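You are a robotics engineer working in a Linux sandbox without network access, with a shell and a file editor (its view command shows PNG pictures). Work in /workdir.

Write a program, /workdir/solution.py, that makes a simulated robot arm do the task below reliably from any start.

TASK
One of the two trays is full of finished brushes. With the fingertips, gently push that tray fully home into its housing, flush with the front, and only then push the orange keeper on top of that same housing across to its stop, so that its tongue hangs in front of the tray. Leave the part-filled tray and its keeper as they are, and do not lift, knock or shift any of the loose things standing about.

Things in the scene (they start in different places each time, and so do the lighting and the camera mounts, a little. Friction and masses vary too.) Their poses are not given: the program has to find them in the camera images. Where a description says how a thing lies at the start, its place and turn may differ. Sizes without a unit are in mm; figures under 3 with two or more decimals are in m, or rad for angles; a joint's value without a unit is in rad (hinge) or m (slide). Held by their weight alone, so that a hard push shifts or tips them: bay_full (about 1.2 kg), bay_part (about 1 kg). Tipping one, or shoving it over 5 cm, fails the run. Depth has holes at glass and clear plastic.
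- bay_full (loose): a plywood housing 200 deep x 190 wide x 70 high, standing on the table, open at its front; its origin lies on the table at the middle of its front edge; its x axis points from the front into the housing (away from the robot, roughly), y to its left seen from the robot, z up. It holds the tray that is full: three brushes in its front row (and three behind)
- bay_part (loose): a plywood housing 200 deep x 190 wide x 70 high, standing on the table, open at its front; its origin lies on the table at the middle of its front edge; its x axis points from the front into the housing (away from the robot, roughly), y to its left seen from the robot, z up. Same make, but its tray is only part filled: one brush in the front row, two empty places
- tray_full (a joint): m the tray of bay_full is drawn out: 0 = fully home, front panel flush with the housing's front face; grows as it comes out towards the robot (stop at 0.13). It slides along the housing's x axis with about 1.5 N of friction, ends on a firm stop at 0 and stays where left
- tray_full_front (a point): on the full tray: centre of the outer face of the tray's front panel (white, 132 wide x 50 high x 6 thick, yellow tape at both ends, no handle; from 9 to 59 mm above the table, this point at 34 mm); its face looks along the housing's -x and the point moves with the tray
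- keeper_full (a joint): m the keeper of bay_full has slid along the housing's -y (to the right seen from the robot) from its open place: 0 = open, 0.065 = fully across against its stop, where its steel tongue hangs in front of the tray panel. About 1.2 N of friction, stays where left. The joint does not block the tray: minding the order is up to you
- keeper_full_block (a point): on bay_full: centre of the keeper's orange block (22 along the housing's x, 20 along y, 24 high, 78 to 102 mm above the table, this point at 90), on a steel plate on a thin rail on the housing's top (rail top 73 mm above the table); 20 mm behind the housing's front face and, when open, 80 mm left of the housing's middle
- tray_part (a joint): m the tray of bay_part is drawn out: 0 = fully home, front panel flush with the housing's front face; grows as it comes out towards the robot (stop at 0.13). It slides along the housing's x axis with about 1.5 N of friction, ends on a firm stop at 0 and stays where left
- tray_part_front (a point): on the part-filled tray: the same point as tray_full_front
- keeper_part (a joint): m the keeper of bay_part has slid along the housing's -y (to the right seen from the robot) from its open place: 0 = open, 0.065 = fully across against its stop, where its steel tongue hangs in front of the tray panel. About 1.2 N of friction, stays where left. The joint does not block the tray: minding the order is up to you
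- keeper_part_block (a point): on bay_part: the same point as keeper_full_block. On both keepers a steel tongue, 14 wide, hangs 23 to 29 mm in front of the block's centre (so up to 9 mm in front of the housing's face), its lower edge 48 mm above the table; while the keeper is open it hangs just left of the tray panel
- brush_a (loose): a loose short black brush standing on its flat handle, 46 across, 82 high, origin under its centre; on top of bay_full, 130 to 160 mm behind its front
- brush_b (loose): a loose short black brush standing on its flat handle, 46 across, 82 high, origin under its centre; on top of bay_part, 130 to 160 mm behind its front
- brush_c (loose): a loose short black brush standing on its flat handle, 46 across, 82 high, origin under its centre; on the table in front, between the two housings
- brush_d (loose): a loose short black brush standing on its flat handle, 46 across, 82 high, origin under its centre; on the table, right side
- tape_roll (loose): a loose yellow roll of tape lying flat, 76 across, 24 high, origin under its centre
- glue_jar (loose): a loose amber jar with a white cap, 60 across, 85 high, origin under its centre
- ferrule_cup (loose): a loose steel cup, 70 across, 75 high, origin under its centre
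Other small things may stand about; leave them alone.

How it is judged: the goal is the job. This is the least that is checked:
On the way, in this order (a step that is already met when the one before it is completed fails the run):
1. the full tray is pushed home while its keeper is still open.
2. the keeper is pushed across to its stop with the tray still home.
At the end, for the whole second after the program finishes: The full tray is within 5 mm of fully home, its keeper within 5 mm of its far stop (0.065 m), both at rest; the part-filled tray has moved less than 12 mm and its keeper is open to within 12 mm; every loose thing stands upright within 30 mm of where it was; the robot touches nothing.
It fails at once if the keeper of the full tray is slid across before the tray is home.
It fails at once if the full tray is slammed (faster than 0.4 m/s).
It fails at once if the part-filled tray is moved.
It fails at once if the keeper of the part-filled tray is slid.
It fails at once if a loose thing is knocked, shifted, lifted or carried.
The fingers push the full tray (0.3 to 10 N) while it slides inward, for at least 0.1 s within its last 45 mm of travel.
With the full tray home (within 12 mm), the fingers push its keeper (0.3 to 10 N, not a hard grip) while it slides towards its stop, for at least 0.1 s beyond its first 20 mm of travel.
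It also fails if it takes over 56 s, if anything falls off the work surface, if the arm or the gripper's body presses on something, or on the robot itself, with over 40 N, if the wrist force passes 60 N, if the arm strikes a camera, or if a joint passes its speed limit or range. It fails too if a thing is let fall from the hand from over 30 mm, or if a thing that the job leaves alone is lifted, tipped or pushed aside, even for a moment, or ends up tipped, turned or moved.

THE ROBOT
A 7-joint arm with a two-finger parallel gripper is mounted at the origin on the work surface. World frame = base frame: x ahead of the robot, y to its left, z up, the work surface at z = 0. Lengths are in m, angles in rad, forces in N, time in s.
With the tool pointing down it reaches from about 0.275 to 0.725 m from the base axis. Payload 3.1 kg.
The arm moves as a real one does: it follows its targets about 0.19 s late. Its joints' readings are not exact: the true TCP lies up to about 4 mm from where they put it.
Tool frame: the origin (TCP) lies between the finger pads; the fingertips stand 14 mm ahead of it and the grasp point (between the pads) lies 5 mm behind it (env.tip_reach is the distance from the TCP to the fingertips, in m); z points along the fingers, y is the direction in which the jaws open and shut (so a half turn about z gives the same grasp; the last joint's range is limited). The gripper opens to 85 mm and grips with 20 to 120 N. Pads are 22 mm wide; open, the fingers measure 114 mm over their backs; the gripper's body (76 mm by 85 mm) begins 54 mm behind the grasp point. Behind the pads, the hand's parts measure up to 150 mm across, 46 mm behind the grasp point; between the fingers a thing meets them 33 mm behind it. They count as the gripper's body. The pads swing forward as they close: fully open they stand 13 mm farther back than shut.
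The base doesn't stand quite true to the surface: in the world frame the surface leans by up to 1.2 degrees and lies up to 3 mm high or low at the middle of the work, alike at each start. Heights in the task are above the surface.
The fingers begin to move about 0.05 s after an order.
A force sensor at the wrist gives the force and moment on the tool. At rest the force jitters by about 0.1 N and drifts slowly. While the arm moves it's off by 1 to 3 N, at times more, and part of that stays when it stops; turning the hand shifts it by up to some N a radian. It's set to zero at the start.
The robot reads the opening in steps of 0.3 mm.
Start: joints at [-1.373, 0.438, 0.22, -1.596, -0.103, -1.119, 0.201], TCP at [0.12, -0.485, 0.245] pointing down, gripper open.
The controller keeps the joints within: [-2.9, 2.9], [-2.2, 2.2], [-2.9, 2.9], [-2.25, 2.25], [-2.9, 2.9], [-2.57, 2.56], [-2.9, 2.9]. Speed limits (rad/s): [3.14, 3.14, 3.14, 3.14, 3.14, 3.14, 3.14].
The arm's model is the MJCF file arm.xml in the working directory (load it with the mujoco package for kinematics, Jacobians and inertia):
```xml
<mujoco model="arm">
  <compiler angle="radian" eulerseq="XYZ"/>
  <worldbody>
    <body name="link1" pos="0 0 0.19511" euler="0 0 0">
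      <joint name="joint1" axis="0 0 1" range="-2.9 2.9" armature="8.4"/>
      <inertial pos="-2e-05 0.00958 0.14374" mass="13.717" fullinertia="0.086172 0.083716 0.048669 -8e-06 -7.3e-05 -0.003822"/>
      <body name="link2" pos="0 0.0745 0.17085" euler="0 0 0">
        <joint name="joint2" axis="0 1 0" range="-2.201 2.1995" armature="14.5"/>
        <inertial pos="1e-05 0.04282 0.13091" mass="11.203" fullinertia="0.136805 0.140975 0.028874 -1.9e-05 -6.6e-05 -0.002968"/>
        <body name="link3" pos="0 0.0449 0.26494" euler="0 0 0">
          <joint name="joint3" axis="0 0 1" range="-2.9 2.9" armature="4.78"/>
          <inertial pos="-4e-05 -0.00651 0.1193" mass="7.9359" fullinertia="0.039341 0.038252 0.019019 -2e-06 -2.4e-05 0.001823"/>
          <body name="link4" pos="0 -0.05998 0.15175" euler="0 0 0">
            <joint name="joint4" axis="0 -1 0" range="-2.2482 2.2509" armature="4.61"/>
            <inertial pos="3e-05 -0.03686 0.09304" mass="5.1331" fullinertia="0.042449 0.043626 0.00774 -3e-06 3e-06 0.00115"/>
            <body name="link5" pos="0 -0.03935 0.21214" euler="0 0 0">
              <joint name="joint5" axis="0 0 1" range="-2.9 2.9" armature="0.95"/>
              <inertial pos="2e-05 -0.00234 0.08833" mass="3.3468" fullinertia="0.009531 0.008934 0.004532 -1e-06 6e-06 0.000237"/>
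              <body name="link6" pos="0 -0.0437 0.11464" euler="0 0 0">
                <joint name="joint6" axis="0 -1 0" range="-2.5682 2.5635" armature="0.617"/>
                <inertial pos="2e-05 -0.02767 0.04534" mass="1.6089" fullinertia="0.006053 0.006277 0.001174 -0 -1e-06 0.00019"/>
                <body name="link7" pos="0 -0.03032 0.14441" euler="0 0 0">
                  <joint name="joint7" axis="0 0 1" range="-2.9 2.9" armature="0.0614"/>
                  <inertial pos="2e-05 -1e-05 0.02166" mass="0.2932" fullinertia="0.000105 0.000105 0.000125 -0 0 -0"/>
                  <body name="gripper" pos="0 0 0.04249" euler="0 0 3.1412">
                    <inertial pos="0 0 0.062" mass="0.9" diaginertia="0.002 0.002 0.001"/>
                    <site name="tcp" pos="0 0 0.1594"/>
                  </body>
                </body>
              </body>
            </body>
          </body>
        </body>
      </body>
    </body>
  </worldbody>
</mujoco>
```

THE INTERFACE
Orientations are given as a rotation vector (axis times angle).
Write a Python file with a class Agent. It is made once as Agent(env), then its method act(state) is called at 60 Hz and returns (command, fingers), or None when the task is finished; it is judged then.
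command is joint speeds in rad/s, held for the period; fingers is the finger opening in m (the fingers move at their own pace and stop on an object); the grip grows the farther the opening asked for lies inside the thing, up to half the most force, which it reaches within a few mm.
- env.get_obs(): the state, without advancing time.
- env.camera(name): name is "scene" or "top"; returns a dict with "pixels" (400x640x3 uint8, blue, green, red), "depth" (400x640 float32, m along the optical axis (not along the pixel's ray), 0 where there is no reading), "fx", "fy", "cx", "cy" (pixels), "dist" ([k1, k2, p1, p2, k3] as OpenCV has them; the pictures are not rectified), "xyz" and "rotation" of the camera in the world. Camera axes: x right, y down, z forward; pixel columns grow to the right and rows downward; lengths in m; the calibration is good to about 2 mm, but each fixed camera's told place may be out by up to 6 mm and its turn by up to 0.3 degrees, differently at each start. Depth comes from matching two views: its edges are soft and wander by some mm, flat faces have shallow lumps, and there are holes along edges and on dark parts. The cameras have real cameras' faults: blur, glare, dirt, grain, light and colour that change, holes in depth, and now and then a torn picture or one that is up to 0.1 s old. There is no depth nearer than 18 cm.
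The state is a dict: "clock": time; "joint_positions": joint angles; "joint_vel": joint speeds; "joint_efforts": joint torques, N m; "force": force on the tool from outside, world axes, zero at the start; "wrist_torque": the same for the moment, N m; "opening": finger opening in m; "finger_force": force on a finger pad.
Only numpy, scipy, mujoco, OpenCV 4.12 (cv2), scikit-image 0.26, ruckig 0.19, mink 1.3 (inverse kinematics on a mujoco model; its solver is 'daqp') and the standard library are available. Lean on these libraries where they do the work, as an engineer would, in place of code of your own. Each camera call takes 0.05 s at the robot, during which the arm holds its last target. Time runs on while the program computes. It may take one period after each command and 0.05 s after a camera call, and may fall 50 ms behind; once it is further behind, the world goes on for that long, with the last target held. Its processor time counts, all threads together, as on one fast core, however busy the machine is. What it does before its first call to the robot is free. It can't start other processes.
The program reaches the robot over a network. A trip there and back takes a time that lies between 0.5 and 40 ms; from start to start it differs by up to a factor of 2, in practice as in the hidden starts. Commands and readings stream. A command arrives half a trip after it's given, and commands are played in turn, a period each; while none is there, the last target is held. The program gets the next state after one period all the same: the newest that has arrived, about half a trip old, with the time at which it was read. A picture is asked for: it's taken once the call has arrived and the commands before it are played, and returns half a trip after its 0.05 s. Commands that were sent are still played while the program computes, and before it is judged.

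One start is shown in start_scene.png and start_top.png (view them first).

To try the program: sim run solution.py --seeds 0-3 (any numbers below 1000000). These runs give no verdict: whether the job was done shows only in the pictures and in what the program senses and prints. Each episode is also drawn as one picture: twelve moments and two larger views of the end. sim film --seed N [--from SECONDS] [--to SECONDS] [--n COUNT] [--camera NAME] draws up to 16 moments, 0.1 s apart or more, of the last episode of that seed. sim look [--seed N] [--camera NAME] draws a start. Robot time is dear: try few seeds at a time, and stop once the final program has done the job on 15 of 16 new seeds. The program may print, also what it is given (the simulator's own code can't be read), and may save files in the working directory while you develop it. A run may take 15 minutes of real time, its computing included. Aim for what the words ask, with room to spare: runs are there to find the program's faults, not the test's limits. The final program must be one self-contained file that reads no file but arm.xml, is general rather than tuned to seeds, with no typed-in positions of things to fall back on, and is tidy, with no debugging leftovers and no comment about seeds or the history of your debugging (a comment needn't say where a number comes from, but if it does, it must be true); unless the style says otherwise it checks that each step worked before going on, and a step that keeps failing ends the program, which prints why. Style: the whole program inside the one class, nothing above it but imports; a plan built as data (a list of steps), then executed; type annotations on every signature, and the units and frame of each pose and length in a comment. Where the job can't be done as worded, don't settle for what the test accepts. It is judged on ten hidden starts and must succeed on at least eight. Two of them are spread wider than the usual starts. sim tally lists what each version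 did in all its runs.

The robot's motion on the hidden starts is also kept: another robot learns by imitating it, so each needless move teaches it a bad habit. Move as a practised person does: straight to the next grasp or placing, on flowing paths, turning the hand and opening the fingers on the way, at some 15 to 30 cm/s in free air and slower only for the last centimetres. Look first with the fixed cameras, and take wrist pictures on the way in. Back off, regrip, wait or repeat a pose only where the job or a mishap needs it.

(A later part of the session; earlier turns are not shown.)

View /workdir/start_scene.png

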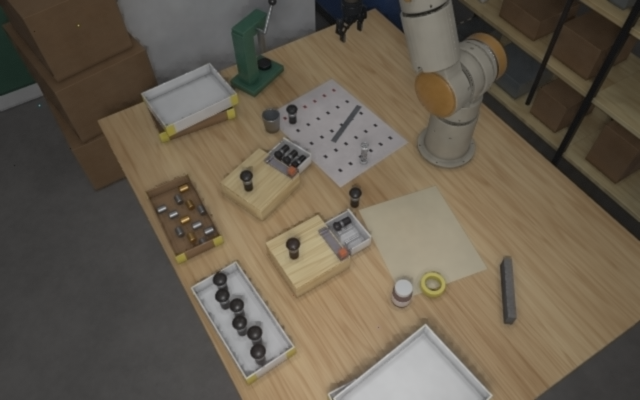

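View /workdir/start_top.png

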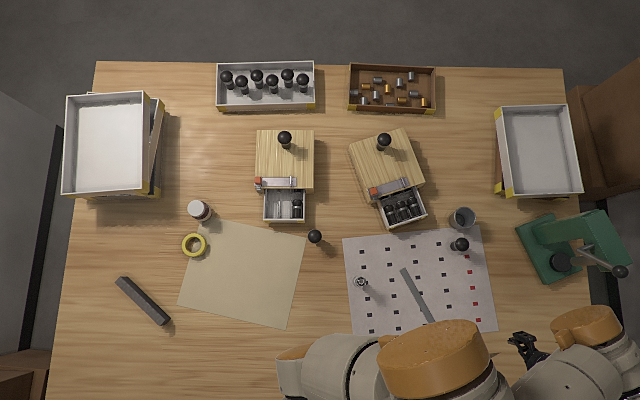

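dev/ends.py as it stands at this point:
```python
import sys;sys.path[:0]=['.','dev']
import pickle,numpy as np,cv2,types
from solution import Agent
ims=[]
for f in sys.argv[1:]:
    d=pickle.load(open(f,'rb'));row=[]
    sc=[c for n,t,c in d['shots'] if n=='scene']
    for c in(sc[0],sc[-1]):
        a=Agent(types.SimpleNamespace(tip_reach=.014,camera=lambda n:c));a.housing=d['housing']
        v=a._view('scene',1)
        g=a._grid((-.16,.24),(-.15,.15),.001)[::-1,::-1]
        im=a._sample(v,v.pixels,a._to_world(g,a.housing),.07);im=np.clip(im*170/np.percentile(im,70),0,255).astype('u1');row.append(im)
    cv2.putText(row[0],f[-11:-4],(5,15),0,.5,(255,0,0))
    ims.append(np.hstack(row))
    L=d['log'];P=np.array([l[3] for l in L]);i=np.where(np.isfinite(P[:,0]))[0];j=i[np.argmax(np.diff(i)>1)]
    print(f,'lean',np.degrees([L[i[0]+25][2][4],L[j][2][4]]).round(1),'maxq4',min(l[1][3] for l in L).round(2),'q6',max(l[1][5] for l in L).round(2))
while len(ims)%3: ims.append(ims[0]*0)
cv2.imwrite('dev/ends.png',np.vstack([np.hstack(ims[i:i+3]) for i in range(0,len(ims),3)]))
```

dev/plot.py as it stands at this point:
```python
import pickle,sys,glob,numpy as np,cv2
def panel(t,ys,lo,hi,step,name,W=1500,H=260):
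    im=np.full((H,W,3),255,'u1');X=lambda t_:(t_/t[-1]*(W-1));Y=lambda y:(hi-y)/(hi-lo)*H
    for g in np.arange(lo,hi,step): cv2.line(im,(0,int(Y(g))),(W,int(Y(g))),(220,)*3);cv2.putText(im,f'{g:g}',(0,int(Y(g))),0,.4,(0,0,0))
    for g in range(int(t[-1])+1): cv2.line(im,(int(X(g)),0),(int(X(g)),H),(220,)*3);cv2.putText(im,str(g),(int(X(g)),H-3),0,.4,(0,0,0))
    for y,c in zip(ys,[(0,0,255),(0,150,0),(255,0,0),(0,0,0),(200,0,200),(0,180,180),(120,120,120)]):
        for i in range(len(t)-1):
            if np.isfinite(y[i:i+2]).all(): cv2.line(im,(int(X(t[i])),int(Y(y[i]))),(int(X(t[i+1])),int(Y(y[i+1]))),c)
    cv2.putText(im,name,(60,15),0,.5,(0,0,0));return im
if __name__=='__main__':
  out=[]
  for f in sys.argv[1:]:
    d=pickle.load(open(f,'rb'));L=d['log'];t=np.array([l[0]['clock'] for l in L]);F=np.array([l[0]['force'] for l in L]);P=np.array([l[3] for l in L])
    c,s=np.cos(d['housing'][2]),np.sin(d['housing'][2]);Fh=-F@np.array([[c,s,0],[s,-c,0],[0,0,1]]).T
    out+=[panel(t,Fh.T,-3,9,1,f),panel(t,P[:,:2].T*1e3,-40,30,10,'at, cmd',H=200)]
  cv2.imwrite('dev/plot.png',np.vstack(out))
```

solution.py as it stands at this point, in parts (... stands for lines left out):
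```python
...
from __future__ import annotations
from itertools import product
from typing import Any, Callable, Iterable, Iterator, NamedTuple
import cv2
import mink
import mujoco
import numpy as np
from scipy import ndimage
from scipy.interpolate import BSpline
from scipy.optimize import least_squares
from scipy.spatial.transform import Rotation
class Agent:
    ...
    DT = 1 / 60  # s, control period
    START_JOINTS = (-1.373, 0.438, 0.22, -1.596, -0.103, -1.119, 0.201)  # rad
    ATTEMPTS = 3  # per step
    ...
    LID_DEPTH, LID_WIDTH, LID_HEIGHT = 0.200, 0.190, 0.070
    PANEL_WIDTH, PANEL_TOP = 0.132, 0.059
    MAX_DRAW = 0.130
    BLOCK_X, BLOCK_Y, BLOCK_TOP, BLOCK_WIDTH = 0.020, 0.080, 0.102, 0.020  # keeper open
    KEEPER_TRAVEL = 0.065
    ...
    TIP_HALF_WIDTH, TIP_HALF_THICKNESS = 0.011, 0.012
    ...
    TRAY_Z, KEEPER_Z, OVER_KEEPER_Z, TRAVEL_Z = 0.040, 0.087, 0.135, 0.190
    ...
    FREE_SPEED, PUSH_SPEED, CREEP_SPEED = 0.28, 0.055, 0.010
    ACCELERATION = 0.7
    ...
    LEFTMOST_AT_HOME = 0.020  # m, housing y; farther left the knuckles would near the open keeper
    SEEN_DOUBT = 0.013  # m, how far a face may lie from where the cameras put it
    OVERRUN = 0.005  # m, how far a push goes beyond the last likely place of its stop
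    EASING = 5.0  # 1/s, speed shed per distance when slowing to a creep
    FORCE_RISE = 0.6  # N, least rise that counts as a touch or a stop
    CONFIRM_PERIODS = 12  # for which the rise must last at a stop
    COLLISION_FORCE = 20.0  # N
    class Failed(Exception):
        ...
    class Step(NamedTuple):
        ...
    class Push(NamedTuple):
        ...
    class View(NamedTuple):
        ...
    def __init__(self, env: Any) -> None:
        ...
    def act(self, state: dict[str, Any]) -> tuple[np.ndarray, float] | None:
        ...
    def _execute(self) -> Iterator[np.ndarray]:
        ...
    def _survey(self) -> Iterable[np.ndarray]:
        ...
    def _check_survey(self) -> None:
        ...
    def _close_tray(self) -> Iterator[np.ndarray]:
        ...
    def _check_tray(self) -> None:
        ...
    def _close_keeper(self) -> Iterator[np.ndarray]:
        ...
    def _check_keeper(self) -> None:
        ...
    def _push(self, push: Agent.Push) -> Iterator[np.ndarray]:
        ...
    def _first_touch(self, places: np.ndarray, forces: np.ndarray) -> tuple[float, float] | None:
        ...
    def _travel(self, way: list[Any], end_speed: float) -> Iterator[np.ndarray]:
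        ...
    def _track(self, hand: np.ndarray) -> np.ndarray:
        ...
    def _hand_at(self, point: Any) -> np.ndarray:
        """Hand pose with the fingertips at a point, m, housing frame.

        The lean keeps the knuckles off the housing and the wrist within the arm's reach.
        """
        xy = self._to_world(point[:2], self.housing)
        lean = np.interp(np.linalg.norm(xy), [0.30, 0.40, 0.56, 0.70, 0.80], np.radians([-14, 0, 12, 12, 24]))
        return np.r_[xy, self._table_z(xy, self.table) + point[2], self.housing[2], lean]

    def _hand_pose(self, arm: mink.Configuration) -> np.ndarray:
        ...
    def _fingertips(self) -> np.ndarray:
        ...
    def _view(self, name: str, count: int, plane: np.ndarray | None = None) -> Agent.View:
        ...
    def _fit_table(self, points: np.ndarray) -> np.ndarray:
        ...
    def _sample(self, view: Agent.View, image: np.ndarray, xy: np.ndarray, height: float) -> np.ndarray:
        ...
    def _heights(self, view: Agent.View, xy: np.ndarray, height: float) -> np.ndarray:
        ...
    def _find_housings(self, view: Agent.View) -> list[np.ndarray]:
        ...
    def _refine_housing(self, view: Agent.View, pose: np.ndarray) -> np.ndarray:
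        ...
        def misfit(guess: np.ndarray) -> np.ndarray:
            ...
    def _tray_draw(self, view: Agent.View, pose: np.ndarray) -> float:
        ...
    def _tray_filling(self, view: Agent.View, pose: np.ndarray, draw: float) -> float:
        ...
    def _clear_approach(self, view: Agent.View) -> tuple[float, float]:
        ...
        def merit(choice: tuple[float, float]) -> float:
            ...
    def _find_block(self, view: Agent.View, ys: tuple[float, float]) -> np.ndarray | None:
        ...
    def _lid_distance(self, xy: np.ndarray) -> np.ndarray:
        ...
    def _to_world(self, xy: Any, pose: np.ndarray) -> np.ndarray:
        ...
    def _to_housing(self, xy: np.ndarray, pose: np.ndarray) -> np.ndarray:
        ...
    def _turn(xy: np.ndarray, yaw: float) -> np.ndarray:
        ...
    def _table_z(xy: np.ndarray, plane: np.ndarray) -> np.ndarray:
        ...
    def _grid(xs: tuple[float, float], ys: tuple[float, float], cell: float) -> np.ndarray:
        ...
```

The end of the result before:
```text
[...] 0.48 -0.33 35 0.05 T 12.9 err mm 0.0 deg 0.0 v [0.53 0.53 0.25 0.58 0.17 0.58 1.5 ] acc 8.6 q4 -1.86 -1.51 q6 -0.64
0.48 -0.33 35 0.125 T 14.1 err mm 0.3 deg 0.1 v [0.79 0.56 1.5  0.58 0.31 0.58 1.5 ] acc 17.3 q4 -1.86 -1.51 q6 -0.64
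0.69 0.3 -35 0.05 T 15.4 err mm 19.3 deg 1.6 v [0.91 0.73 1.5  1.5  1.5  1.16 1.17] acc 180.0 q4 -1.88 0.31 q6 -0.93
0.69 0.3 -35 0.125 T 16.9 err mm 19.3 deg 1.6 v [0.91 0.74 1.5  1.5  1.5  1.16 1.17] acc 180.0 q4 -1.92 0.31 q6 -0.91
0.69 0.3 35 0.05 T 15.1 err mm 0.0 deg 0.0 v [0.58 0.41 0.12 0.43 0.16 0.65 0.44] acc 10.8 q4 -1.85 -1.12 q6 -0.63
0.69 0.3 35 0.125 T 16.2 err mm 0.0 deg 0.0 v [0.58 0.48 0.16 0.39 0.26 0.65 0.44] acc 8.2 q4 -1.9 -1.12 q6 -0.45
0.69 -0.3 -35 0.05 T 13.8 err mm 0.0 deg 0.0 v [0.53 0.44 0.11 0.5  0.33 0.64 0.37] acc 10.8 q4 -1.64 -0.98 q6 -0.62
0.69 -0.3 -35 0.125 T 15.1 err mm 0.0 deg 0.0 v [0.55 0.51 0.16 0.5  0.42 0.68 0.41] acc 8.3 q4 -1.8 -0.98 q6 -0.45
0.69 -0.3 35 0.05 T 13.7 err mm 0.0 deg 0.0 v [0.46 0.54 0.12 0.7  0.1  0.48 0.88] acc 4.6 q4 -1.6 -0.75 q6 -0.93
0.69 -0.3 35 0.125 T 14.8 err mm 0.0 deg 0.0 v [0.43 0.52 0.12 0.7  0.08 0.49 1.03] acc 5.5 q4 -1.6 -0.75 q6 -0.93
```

```bash
cd /workdir; sed -i 's/0.70, 0.80\], np.radians(\[-14, 0, 12, 12, 24\])/0.70, 0.86], np.radians([-14, 0, 12, 12, 31])/' solution.py; cat solution.py dev/tail.py > dev/logged.py; sim run dev/logged.py --seeds 7-12 | tee dev/out.txt | grep -v drawn; python dev/ends.py $(grep -o 'data/r.*pkl' dev/out.txt); sim film --seed 7 --from 2.8 --to 9.5 --n 16
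```

View /workdir/dev/ends.png

```text
seed 7: ran (12.57 s, 0.36 s of it while the program computed)
  peaks (forces smoothed over 0.04 s; joint_speed as a share of its limit): {'wrist_N': 5.81, 'joint_speed': 0.21}
  printed:
    housing [ 0.608 -0.084 -0.314] fill [0.27 0.74] lane -0.04 0.036 block True
    stroke 84 touch 7.6 doubt 0.005 stop-vs-pred 2.3 over 2.0 pressed 11 slide 1.7 rise 2.7 arrived True
    stroke 65 touch 0.1 doubt 0.003 stop-vs-pred -0.6 over 2.4 pressed 11 slide 1.1 rise 2.1 arrived True
    slid 70.4
    The full tray is home and its keeper is across.
    /workdir/data/r1799215930.829.pkl
seed 8: ran (13.22 s, 0.48 s of it while the program computed)
  peaks (forces smoothed over 0.04 s; joint_speed as a share of its limit): {'wrist_N': 5.51, 'joint_speed': 0.21}
  printed:
    housing [0.551 0.204 0.289] fill [0.76 0.22] lane 0.0 0.036 block True
    stroke 89 touch 4.2 doubt 0.005 stop-vs-pred -0.4 over 2.0 pressed 11 slide 1.6 rise 2.6 arrived True
    stroke 65 touch 0.0 doubt 0.013 stop-vs-pred -7.0 over 2.2 pressed 11 slide -inf rise 1.6 arrived True
    slid 67.4
    The full tray is home and its keeper is across.
    /workdir/data/r1799215930.261.pkl
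seed 9: ran (12.09 s, 0.45 s of it while the program computed)
  peaks (forces smoothed over 0.04 s; joint_speed as a share of its limit): {'wrist_N': 4.17, 'joint_speed': 0.21}
  printed:
    housing [ 0.517 -0.066  0.437] fill [0.78 0.25] lane -0.015 0.02 block True
    stroke 71 touch -5.5 doubt 0.005 stop-vs-pred 3.9 over 2.3 pressed 11 slide 1.2 rise 1.3 arrived True
    stroke 65 touch 5.6 doubt 0.003 stop-vs-pred -0.4 over 3.0 pressed 11 slide 1.1 rise 1.5 arrived True
    slid 70.9
    The full tray is home and its keeper is across.
    /workdir/data/r1799215927.880.pkl
seed 10: ran (12.92 s, 0.44 s of it while the program computed)
  peaks (forces smoothed over 0.04 s; joint_speed as a share of its limit): {'wrist_N': 6.24, 'joint_speed': 0.23}
  printed:
    housing [ 0.618  0.152 -0.061] fill [0.8  0.25] lane 0.0 0.036 block True
    stroke 77 touch 3.8 doubt 0.005 stop-vs-pred -1.5 over 2.4 pressed 11 slide 1.5 rise 3.1 arrived True
    stroke 65 touch 2.0 doubt 0.003 stop-vs-pred -0.1 over 2.3 pressed 11 slide 1.4 rise 2.2 arrived True
    slid 69.0
    The full tray is home and its keeper is across.
    /workdir/data/r1799215930.886.pkl
seed 11: ran (13.76 s, 0.15 s of it while the program computed)
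  peaks (forces smoothed over 0.04 s; joint_speed as a share of its limit): {'wrist_N': 4.16, 'joint_speed': 0.31}
  printed:
    housing [ 0.55   0.242 -0.418] fill [0.82 0.24] lane 0.0 0.036 block True
    stroke 91 touch 1.2 doubt 0.005 stop-vs-pred 6.1 over 2.3 pressed 11 slide 1.7 rise 2.3 arrived True
    stroke 65 touch -9.7 doubt 0.003 stop-vs-pred -0.6 over 2.5 pressed 11 slide 0.7 rise 1.6 arrived True
    slid 68.5
    The full tray is home and its keeper is across.
    /workdir/data/r1799215964.480.pkl
seed 12: ran (12.45 s, 0.14 s of it while the program computed)
  peaks (forces smoothed over 0.04 s; joint_speed as a share of its limit): {'wrist_N': 4.4, 'joint_speed': 0.18}
  printed:
    housing [ 0.645 -0.123  0.243] fill [0.23 0.79] lane 0.0 0.036 block True
    stroke 72 touch 5.6 doubt 0.005 stop-vs-pred -1.5 over 2.5 pressed 11 slide 1.5 rise 2.1 arrived True
    stroke 65 touch 2.7 doubt 0.003 stop-vs-pred 4.8 over 3.4 pressed 0 slide 2.1 rise 0.1 arrived True
    slid 75.7
    The full tray is home and its keeper is across.
    /workdir/data/r1799215961.348.pkl
6 run
data/r1799215930.829.pkl lean [ 9. 12.] maxq4 -2.04 q6 -0.35
data/r1799215930.261.pkl lean [ 7.1 12. ] maxq4 -2.09 q6 -0.34
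data/r1799215927.880.pkl lean [5.6 9. ] maxq4 -2.06 q6 -0.43
data/r1799215930.886.pkl lean [11.9 12. ] maxq4 -1.98 q6 -0.36
data/r1799215964.480.pkl lean [10.6 12. ] maxq4 -2.01 q6 -0.54
data/r1799215961.348.pkl lean [12. 12.] maxq4 -1.84 q6 -0.43
picture: /workdir/pics/part_0_7.png
```

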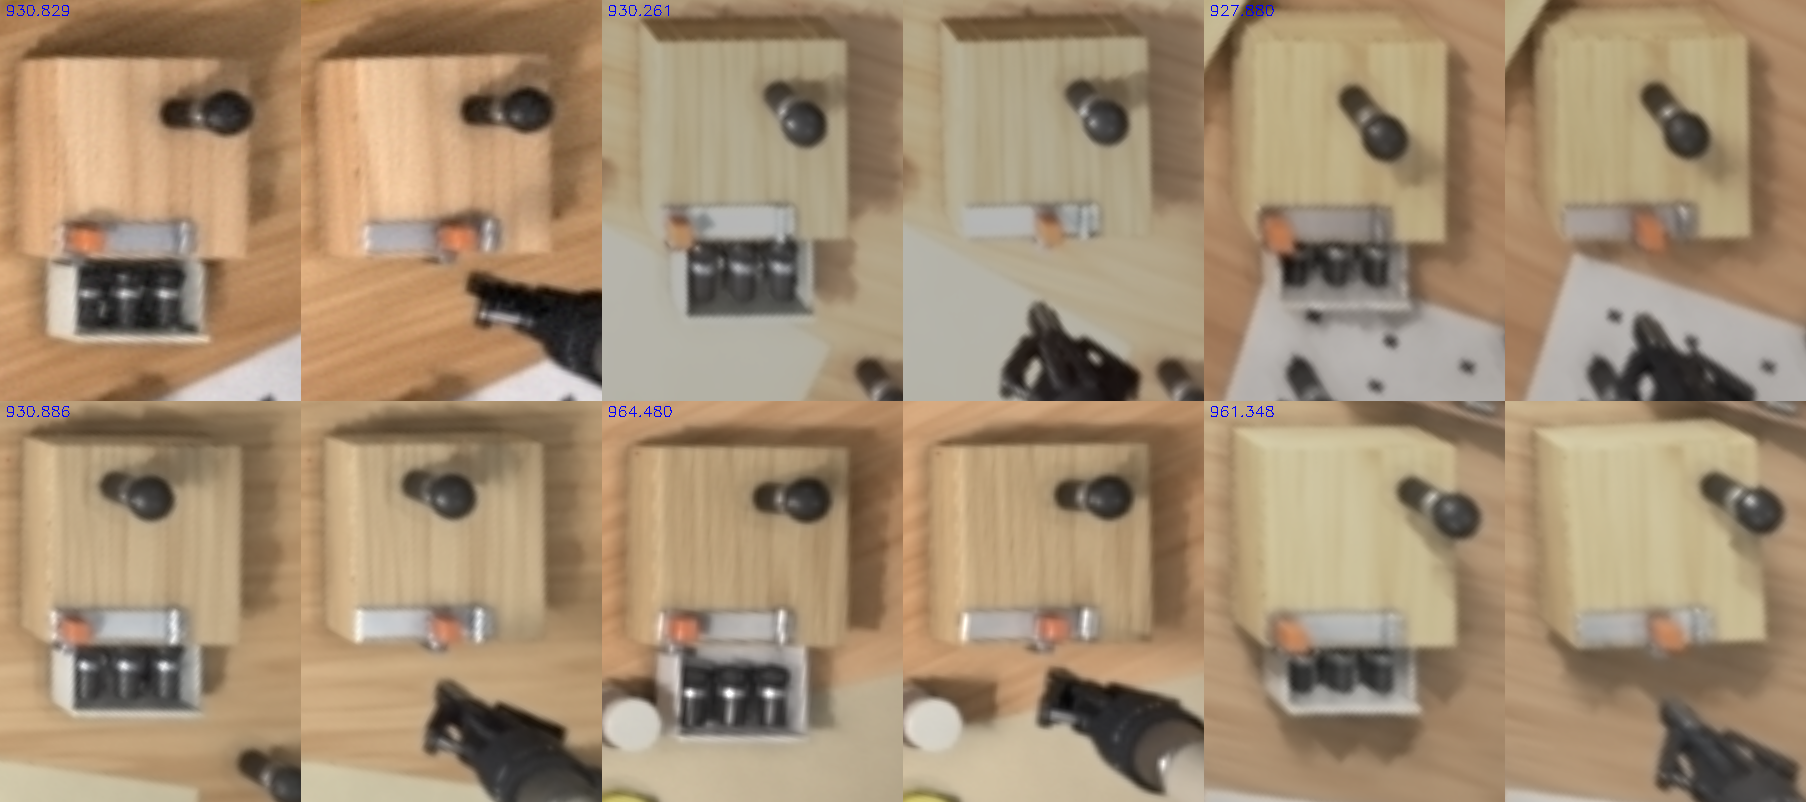

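```bash
cd /workdir; python dev/plot.py data/r1799215930.261.pkl data/r1799215964.480.pkl data/r1799215961.348.pkl data/r1799215927.880.pkl
cat > dev/draw.py <<'E'
import sys,glob,pickle,types;sys.path[:0]=['.','dev']
import numpy as np
from solution import Agent
np.set_printoptions(precision=1,suppress=True,linewidth=170)
T={'543.483':71.8,'549.047':90.7,'548.648':81.7,'550.882':89.4,'582.188':102.5,'586.804':109.4,'930.829':86.3,'930.261':88.6,'927.880':74.9,'930.886':75.5,'964.480':97.1,'961.348':70.5}
res={}
for k,true in T.items():
    d=pickle.load(open(glob.glob(f'data/r*{k}.pkl')[0],'rb'));q=[c for m,t,c in d['shots'] if m=='top']
    a=Agent(types.SimpleNamespace(tip_reach=.014,camera=lambda n:q.pop(0)));v=a._view('top',3)
    p=min(a._find_housings(v),key=lambda p:np.linalg.norm(p-d['housing']))
    g=a._grid((-.145,-.01),(-.055,.055),.0005)
    for pl in(.02,.03,.04,.05,.059):
        s=a._heights(v,a._to_world(g,p),pl)
        for th in(.015,.02,.025,.03,.035,.04):
            m=(s>th).sum(1)>.6*np.isfinite(s).sum(1);res.setdefault((pl,th),[]).append(-g[m.argmax(),0,0]*1e3-true)
for k,e in res.items():print(k,round(np.mean(e),1),round(np.std(e),1),np.array(e))
E
python dev/draw.py
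```

View /workdir/dev/plot.png

View /workdir/pics/part_0_7.png

```text
(0.02, 0.015) -1.4 1.6 [-1.8 -0.7 -0.7 -0.9 -2.  -3.4 -4.8 -0.1 -1.4  1.5 -2.6 -0. ]
(0.02, 0.02) -2.5 1.5 [-2.8 -2.2 -1.7 -1.9 -3.  -4.4 -5.8 -1.1 -2.4 -0.  -3.6 -1. ]
(0.02, 0.025) -3.5 1.4 [-3.3 -3.2 -2.7 -2.9 -4.  -4.9 -6.8 -2.1 -3.4 -1.  -4.6 -2.5]
(0.02, 0.03) -4.3 1.4 [-4.3 -3.7 -3.7 -4.4 -4.5 -5.9 -7.8 -2.6 -3.9 -2.  -5.1 -3.5]
(0.02, 0.035) -5.3 1.4 [-5.3 -4.7 -4.7 -5.4 -5.5 -6.9 -8.8 -3.6 -4.9 -3.5 -6.1 -4.5]
(0.02, 0.04) -6.5 1.5 [ -6.8  -5.7  -5.7  -6.4  -6.5  -7.9 -10.3  -4.6  -6.4  -4.5  -7.6  -5.5]
(0.03, 0.015) -0.2 1.8 [-0.8  0.8  0.8  1.1 -1.5 -2.9 -2.8  1.4 -0.9  3.  -2.1  1.5]
(0.03, 0.02) -1.2 1.7 [-1.8 -0.2 -0.2 -0.4 -2.5 -3.4 -3.8  0.4 -1.9  1.5 -3.1  0.5]
(0.03, 0.025) -2.2 1.6 [-2.8 -1.2 -1.2 -1.4 -3.  -4.4 -4.8 -0.6 -2.4  0.5 -4.1 -0.5]
(0.03, 0.03) -3.1 1.6 [-3.3 -1.7 -2.2 -2.4 -4.  -5.4 -5.8 -1.6 -3.4 -0.5 -5.1 -1.5]
(0.03, 0.035) -4.0 1.7 [-4.3 -2.7 -3.2 -3.4 -5.  -6.4 -6.8 -2.1 -4.4 -1.5 -6.1 -2.5]
(0.03, 0.04) -5.2 1.6 [-5.8 -3.7 -4.2 -4.4 -6.  -6.9 -8.3 -3.6 -5.9 -3.  -7.1 -3.5]
(0.04, 0.015) 1.1 2.1 [-0.3  2.8  2.3  2.6 -0.5 -1.9 -0.8  2.9 -0.4  4.5 -1.6  3.5]
(0.04, 0.02) 0.1 2.1 [-0.8  1.8  0.8  1.6 -1.5 -2.9 -1.8  1.9 -0.9  3.5 -3.1  2.5]
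(0.04, 0.025) -0.9 2.0 [-1.8  0.8  0.3  0.6 -2.5 -3.9 -2.8  0.9 -1.9  2.  -3.6  1.5]
(0.04, 0.03) -1.8 2.0 [-2.8  0.3 -0.7 -0.4 -3.  -4.9 -3.8 -0.1 -2.9  1.  -4.6 -0. ]
(0.04, 0.035) -2.7 2.0 [-3.8 -0.7 -1.7 -1.4 -4.  -5.4 -4.8 -0.6 -3.9 -0.  -5.6 -1. ]
(0.04, 0.04) -4.0 1.9 [-4.8 -1.7 -2.7 -2.9 -5.  -6.4 -6.3 -2.1 -4.9 -1.5 -7.1 -2. ]
(0.05, 0.015) 2.3 2.6 [ 0.7  4.8  3.3  4.6 -0.  -1.4  1.2  4.4  0.6  6.  -1.6  5.5]
(0.05, 0.02) 1.3 2.5 [ 0.2  3.8  2.3  3.1 -1.  -2.4  0.2  3.4 -0.4  5.  -2.6  4. ]
(0.05, 0.025) 0.5 2.4 [-0.8  2.8  1.8  2.1 -1.5 -2.9 -0.8  2.4 -0.9  4.  -3.6  3. ]
(0.05, 0.03) -0.5 2.3 [-1.8  2.3  0.3  1.1 -2.5 -3.9 -1.8  1.4 -1.9  2.5 -4.1  2. ]
(0.05, 0.035) -1.5 2.3 [-2.8  1.3 -0.7  0.1 -3.  -4.9 -2.8  0.4 -2.9  1.5 -5.1  1. ]
(0.05, 0.04) -2.6 2.4 [-3.8  0.3 -1.7 -0.9 -4.  -5.9 -3.8 -0.6 -4.4  0.5 -6.6 -0. ]
(0.059, 0.015) 3.5 3.0 [ 1.7  6.8  4.8  6.1  0.5 -0.9  3.2  5.4  1.1  7.5 -1.1  7. ]
(0.059, 0.02) 2.5 2.9 [ 1.2  5.8  3.8  4.6 -0.  -1.9  2.2  4.4  0.1  6.5 -2.1  5.5]
(0.059, 0.025) 1.6 2.8 [ 0.2  4.8  2.8  3.6 -1.  -2.4  1.2  3.9 -0.4  5.5 -3.1  4.5]
(0.059, 0.03) 0.7 2.8 [-0.8  3.8  1.8  3.1 -1.5 -3.4  0.2  2.9 -1.4  4.  -4.1  3.5]
(0.059, 0.035) -0.4 2.7 [-1.8  2.8  0.8  1.6 -2.5 -4.4 -0.8  1.9 -2.4  3.  -5.1  2.5]
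(0.059, 0.04) -1.4 2.7 [-2.8  1.8 -0.2  0.6 -3.5 -4.9 -2.3  0.9 -3.4  2.  -6.1  1.5]
```

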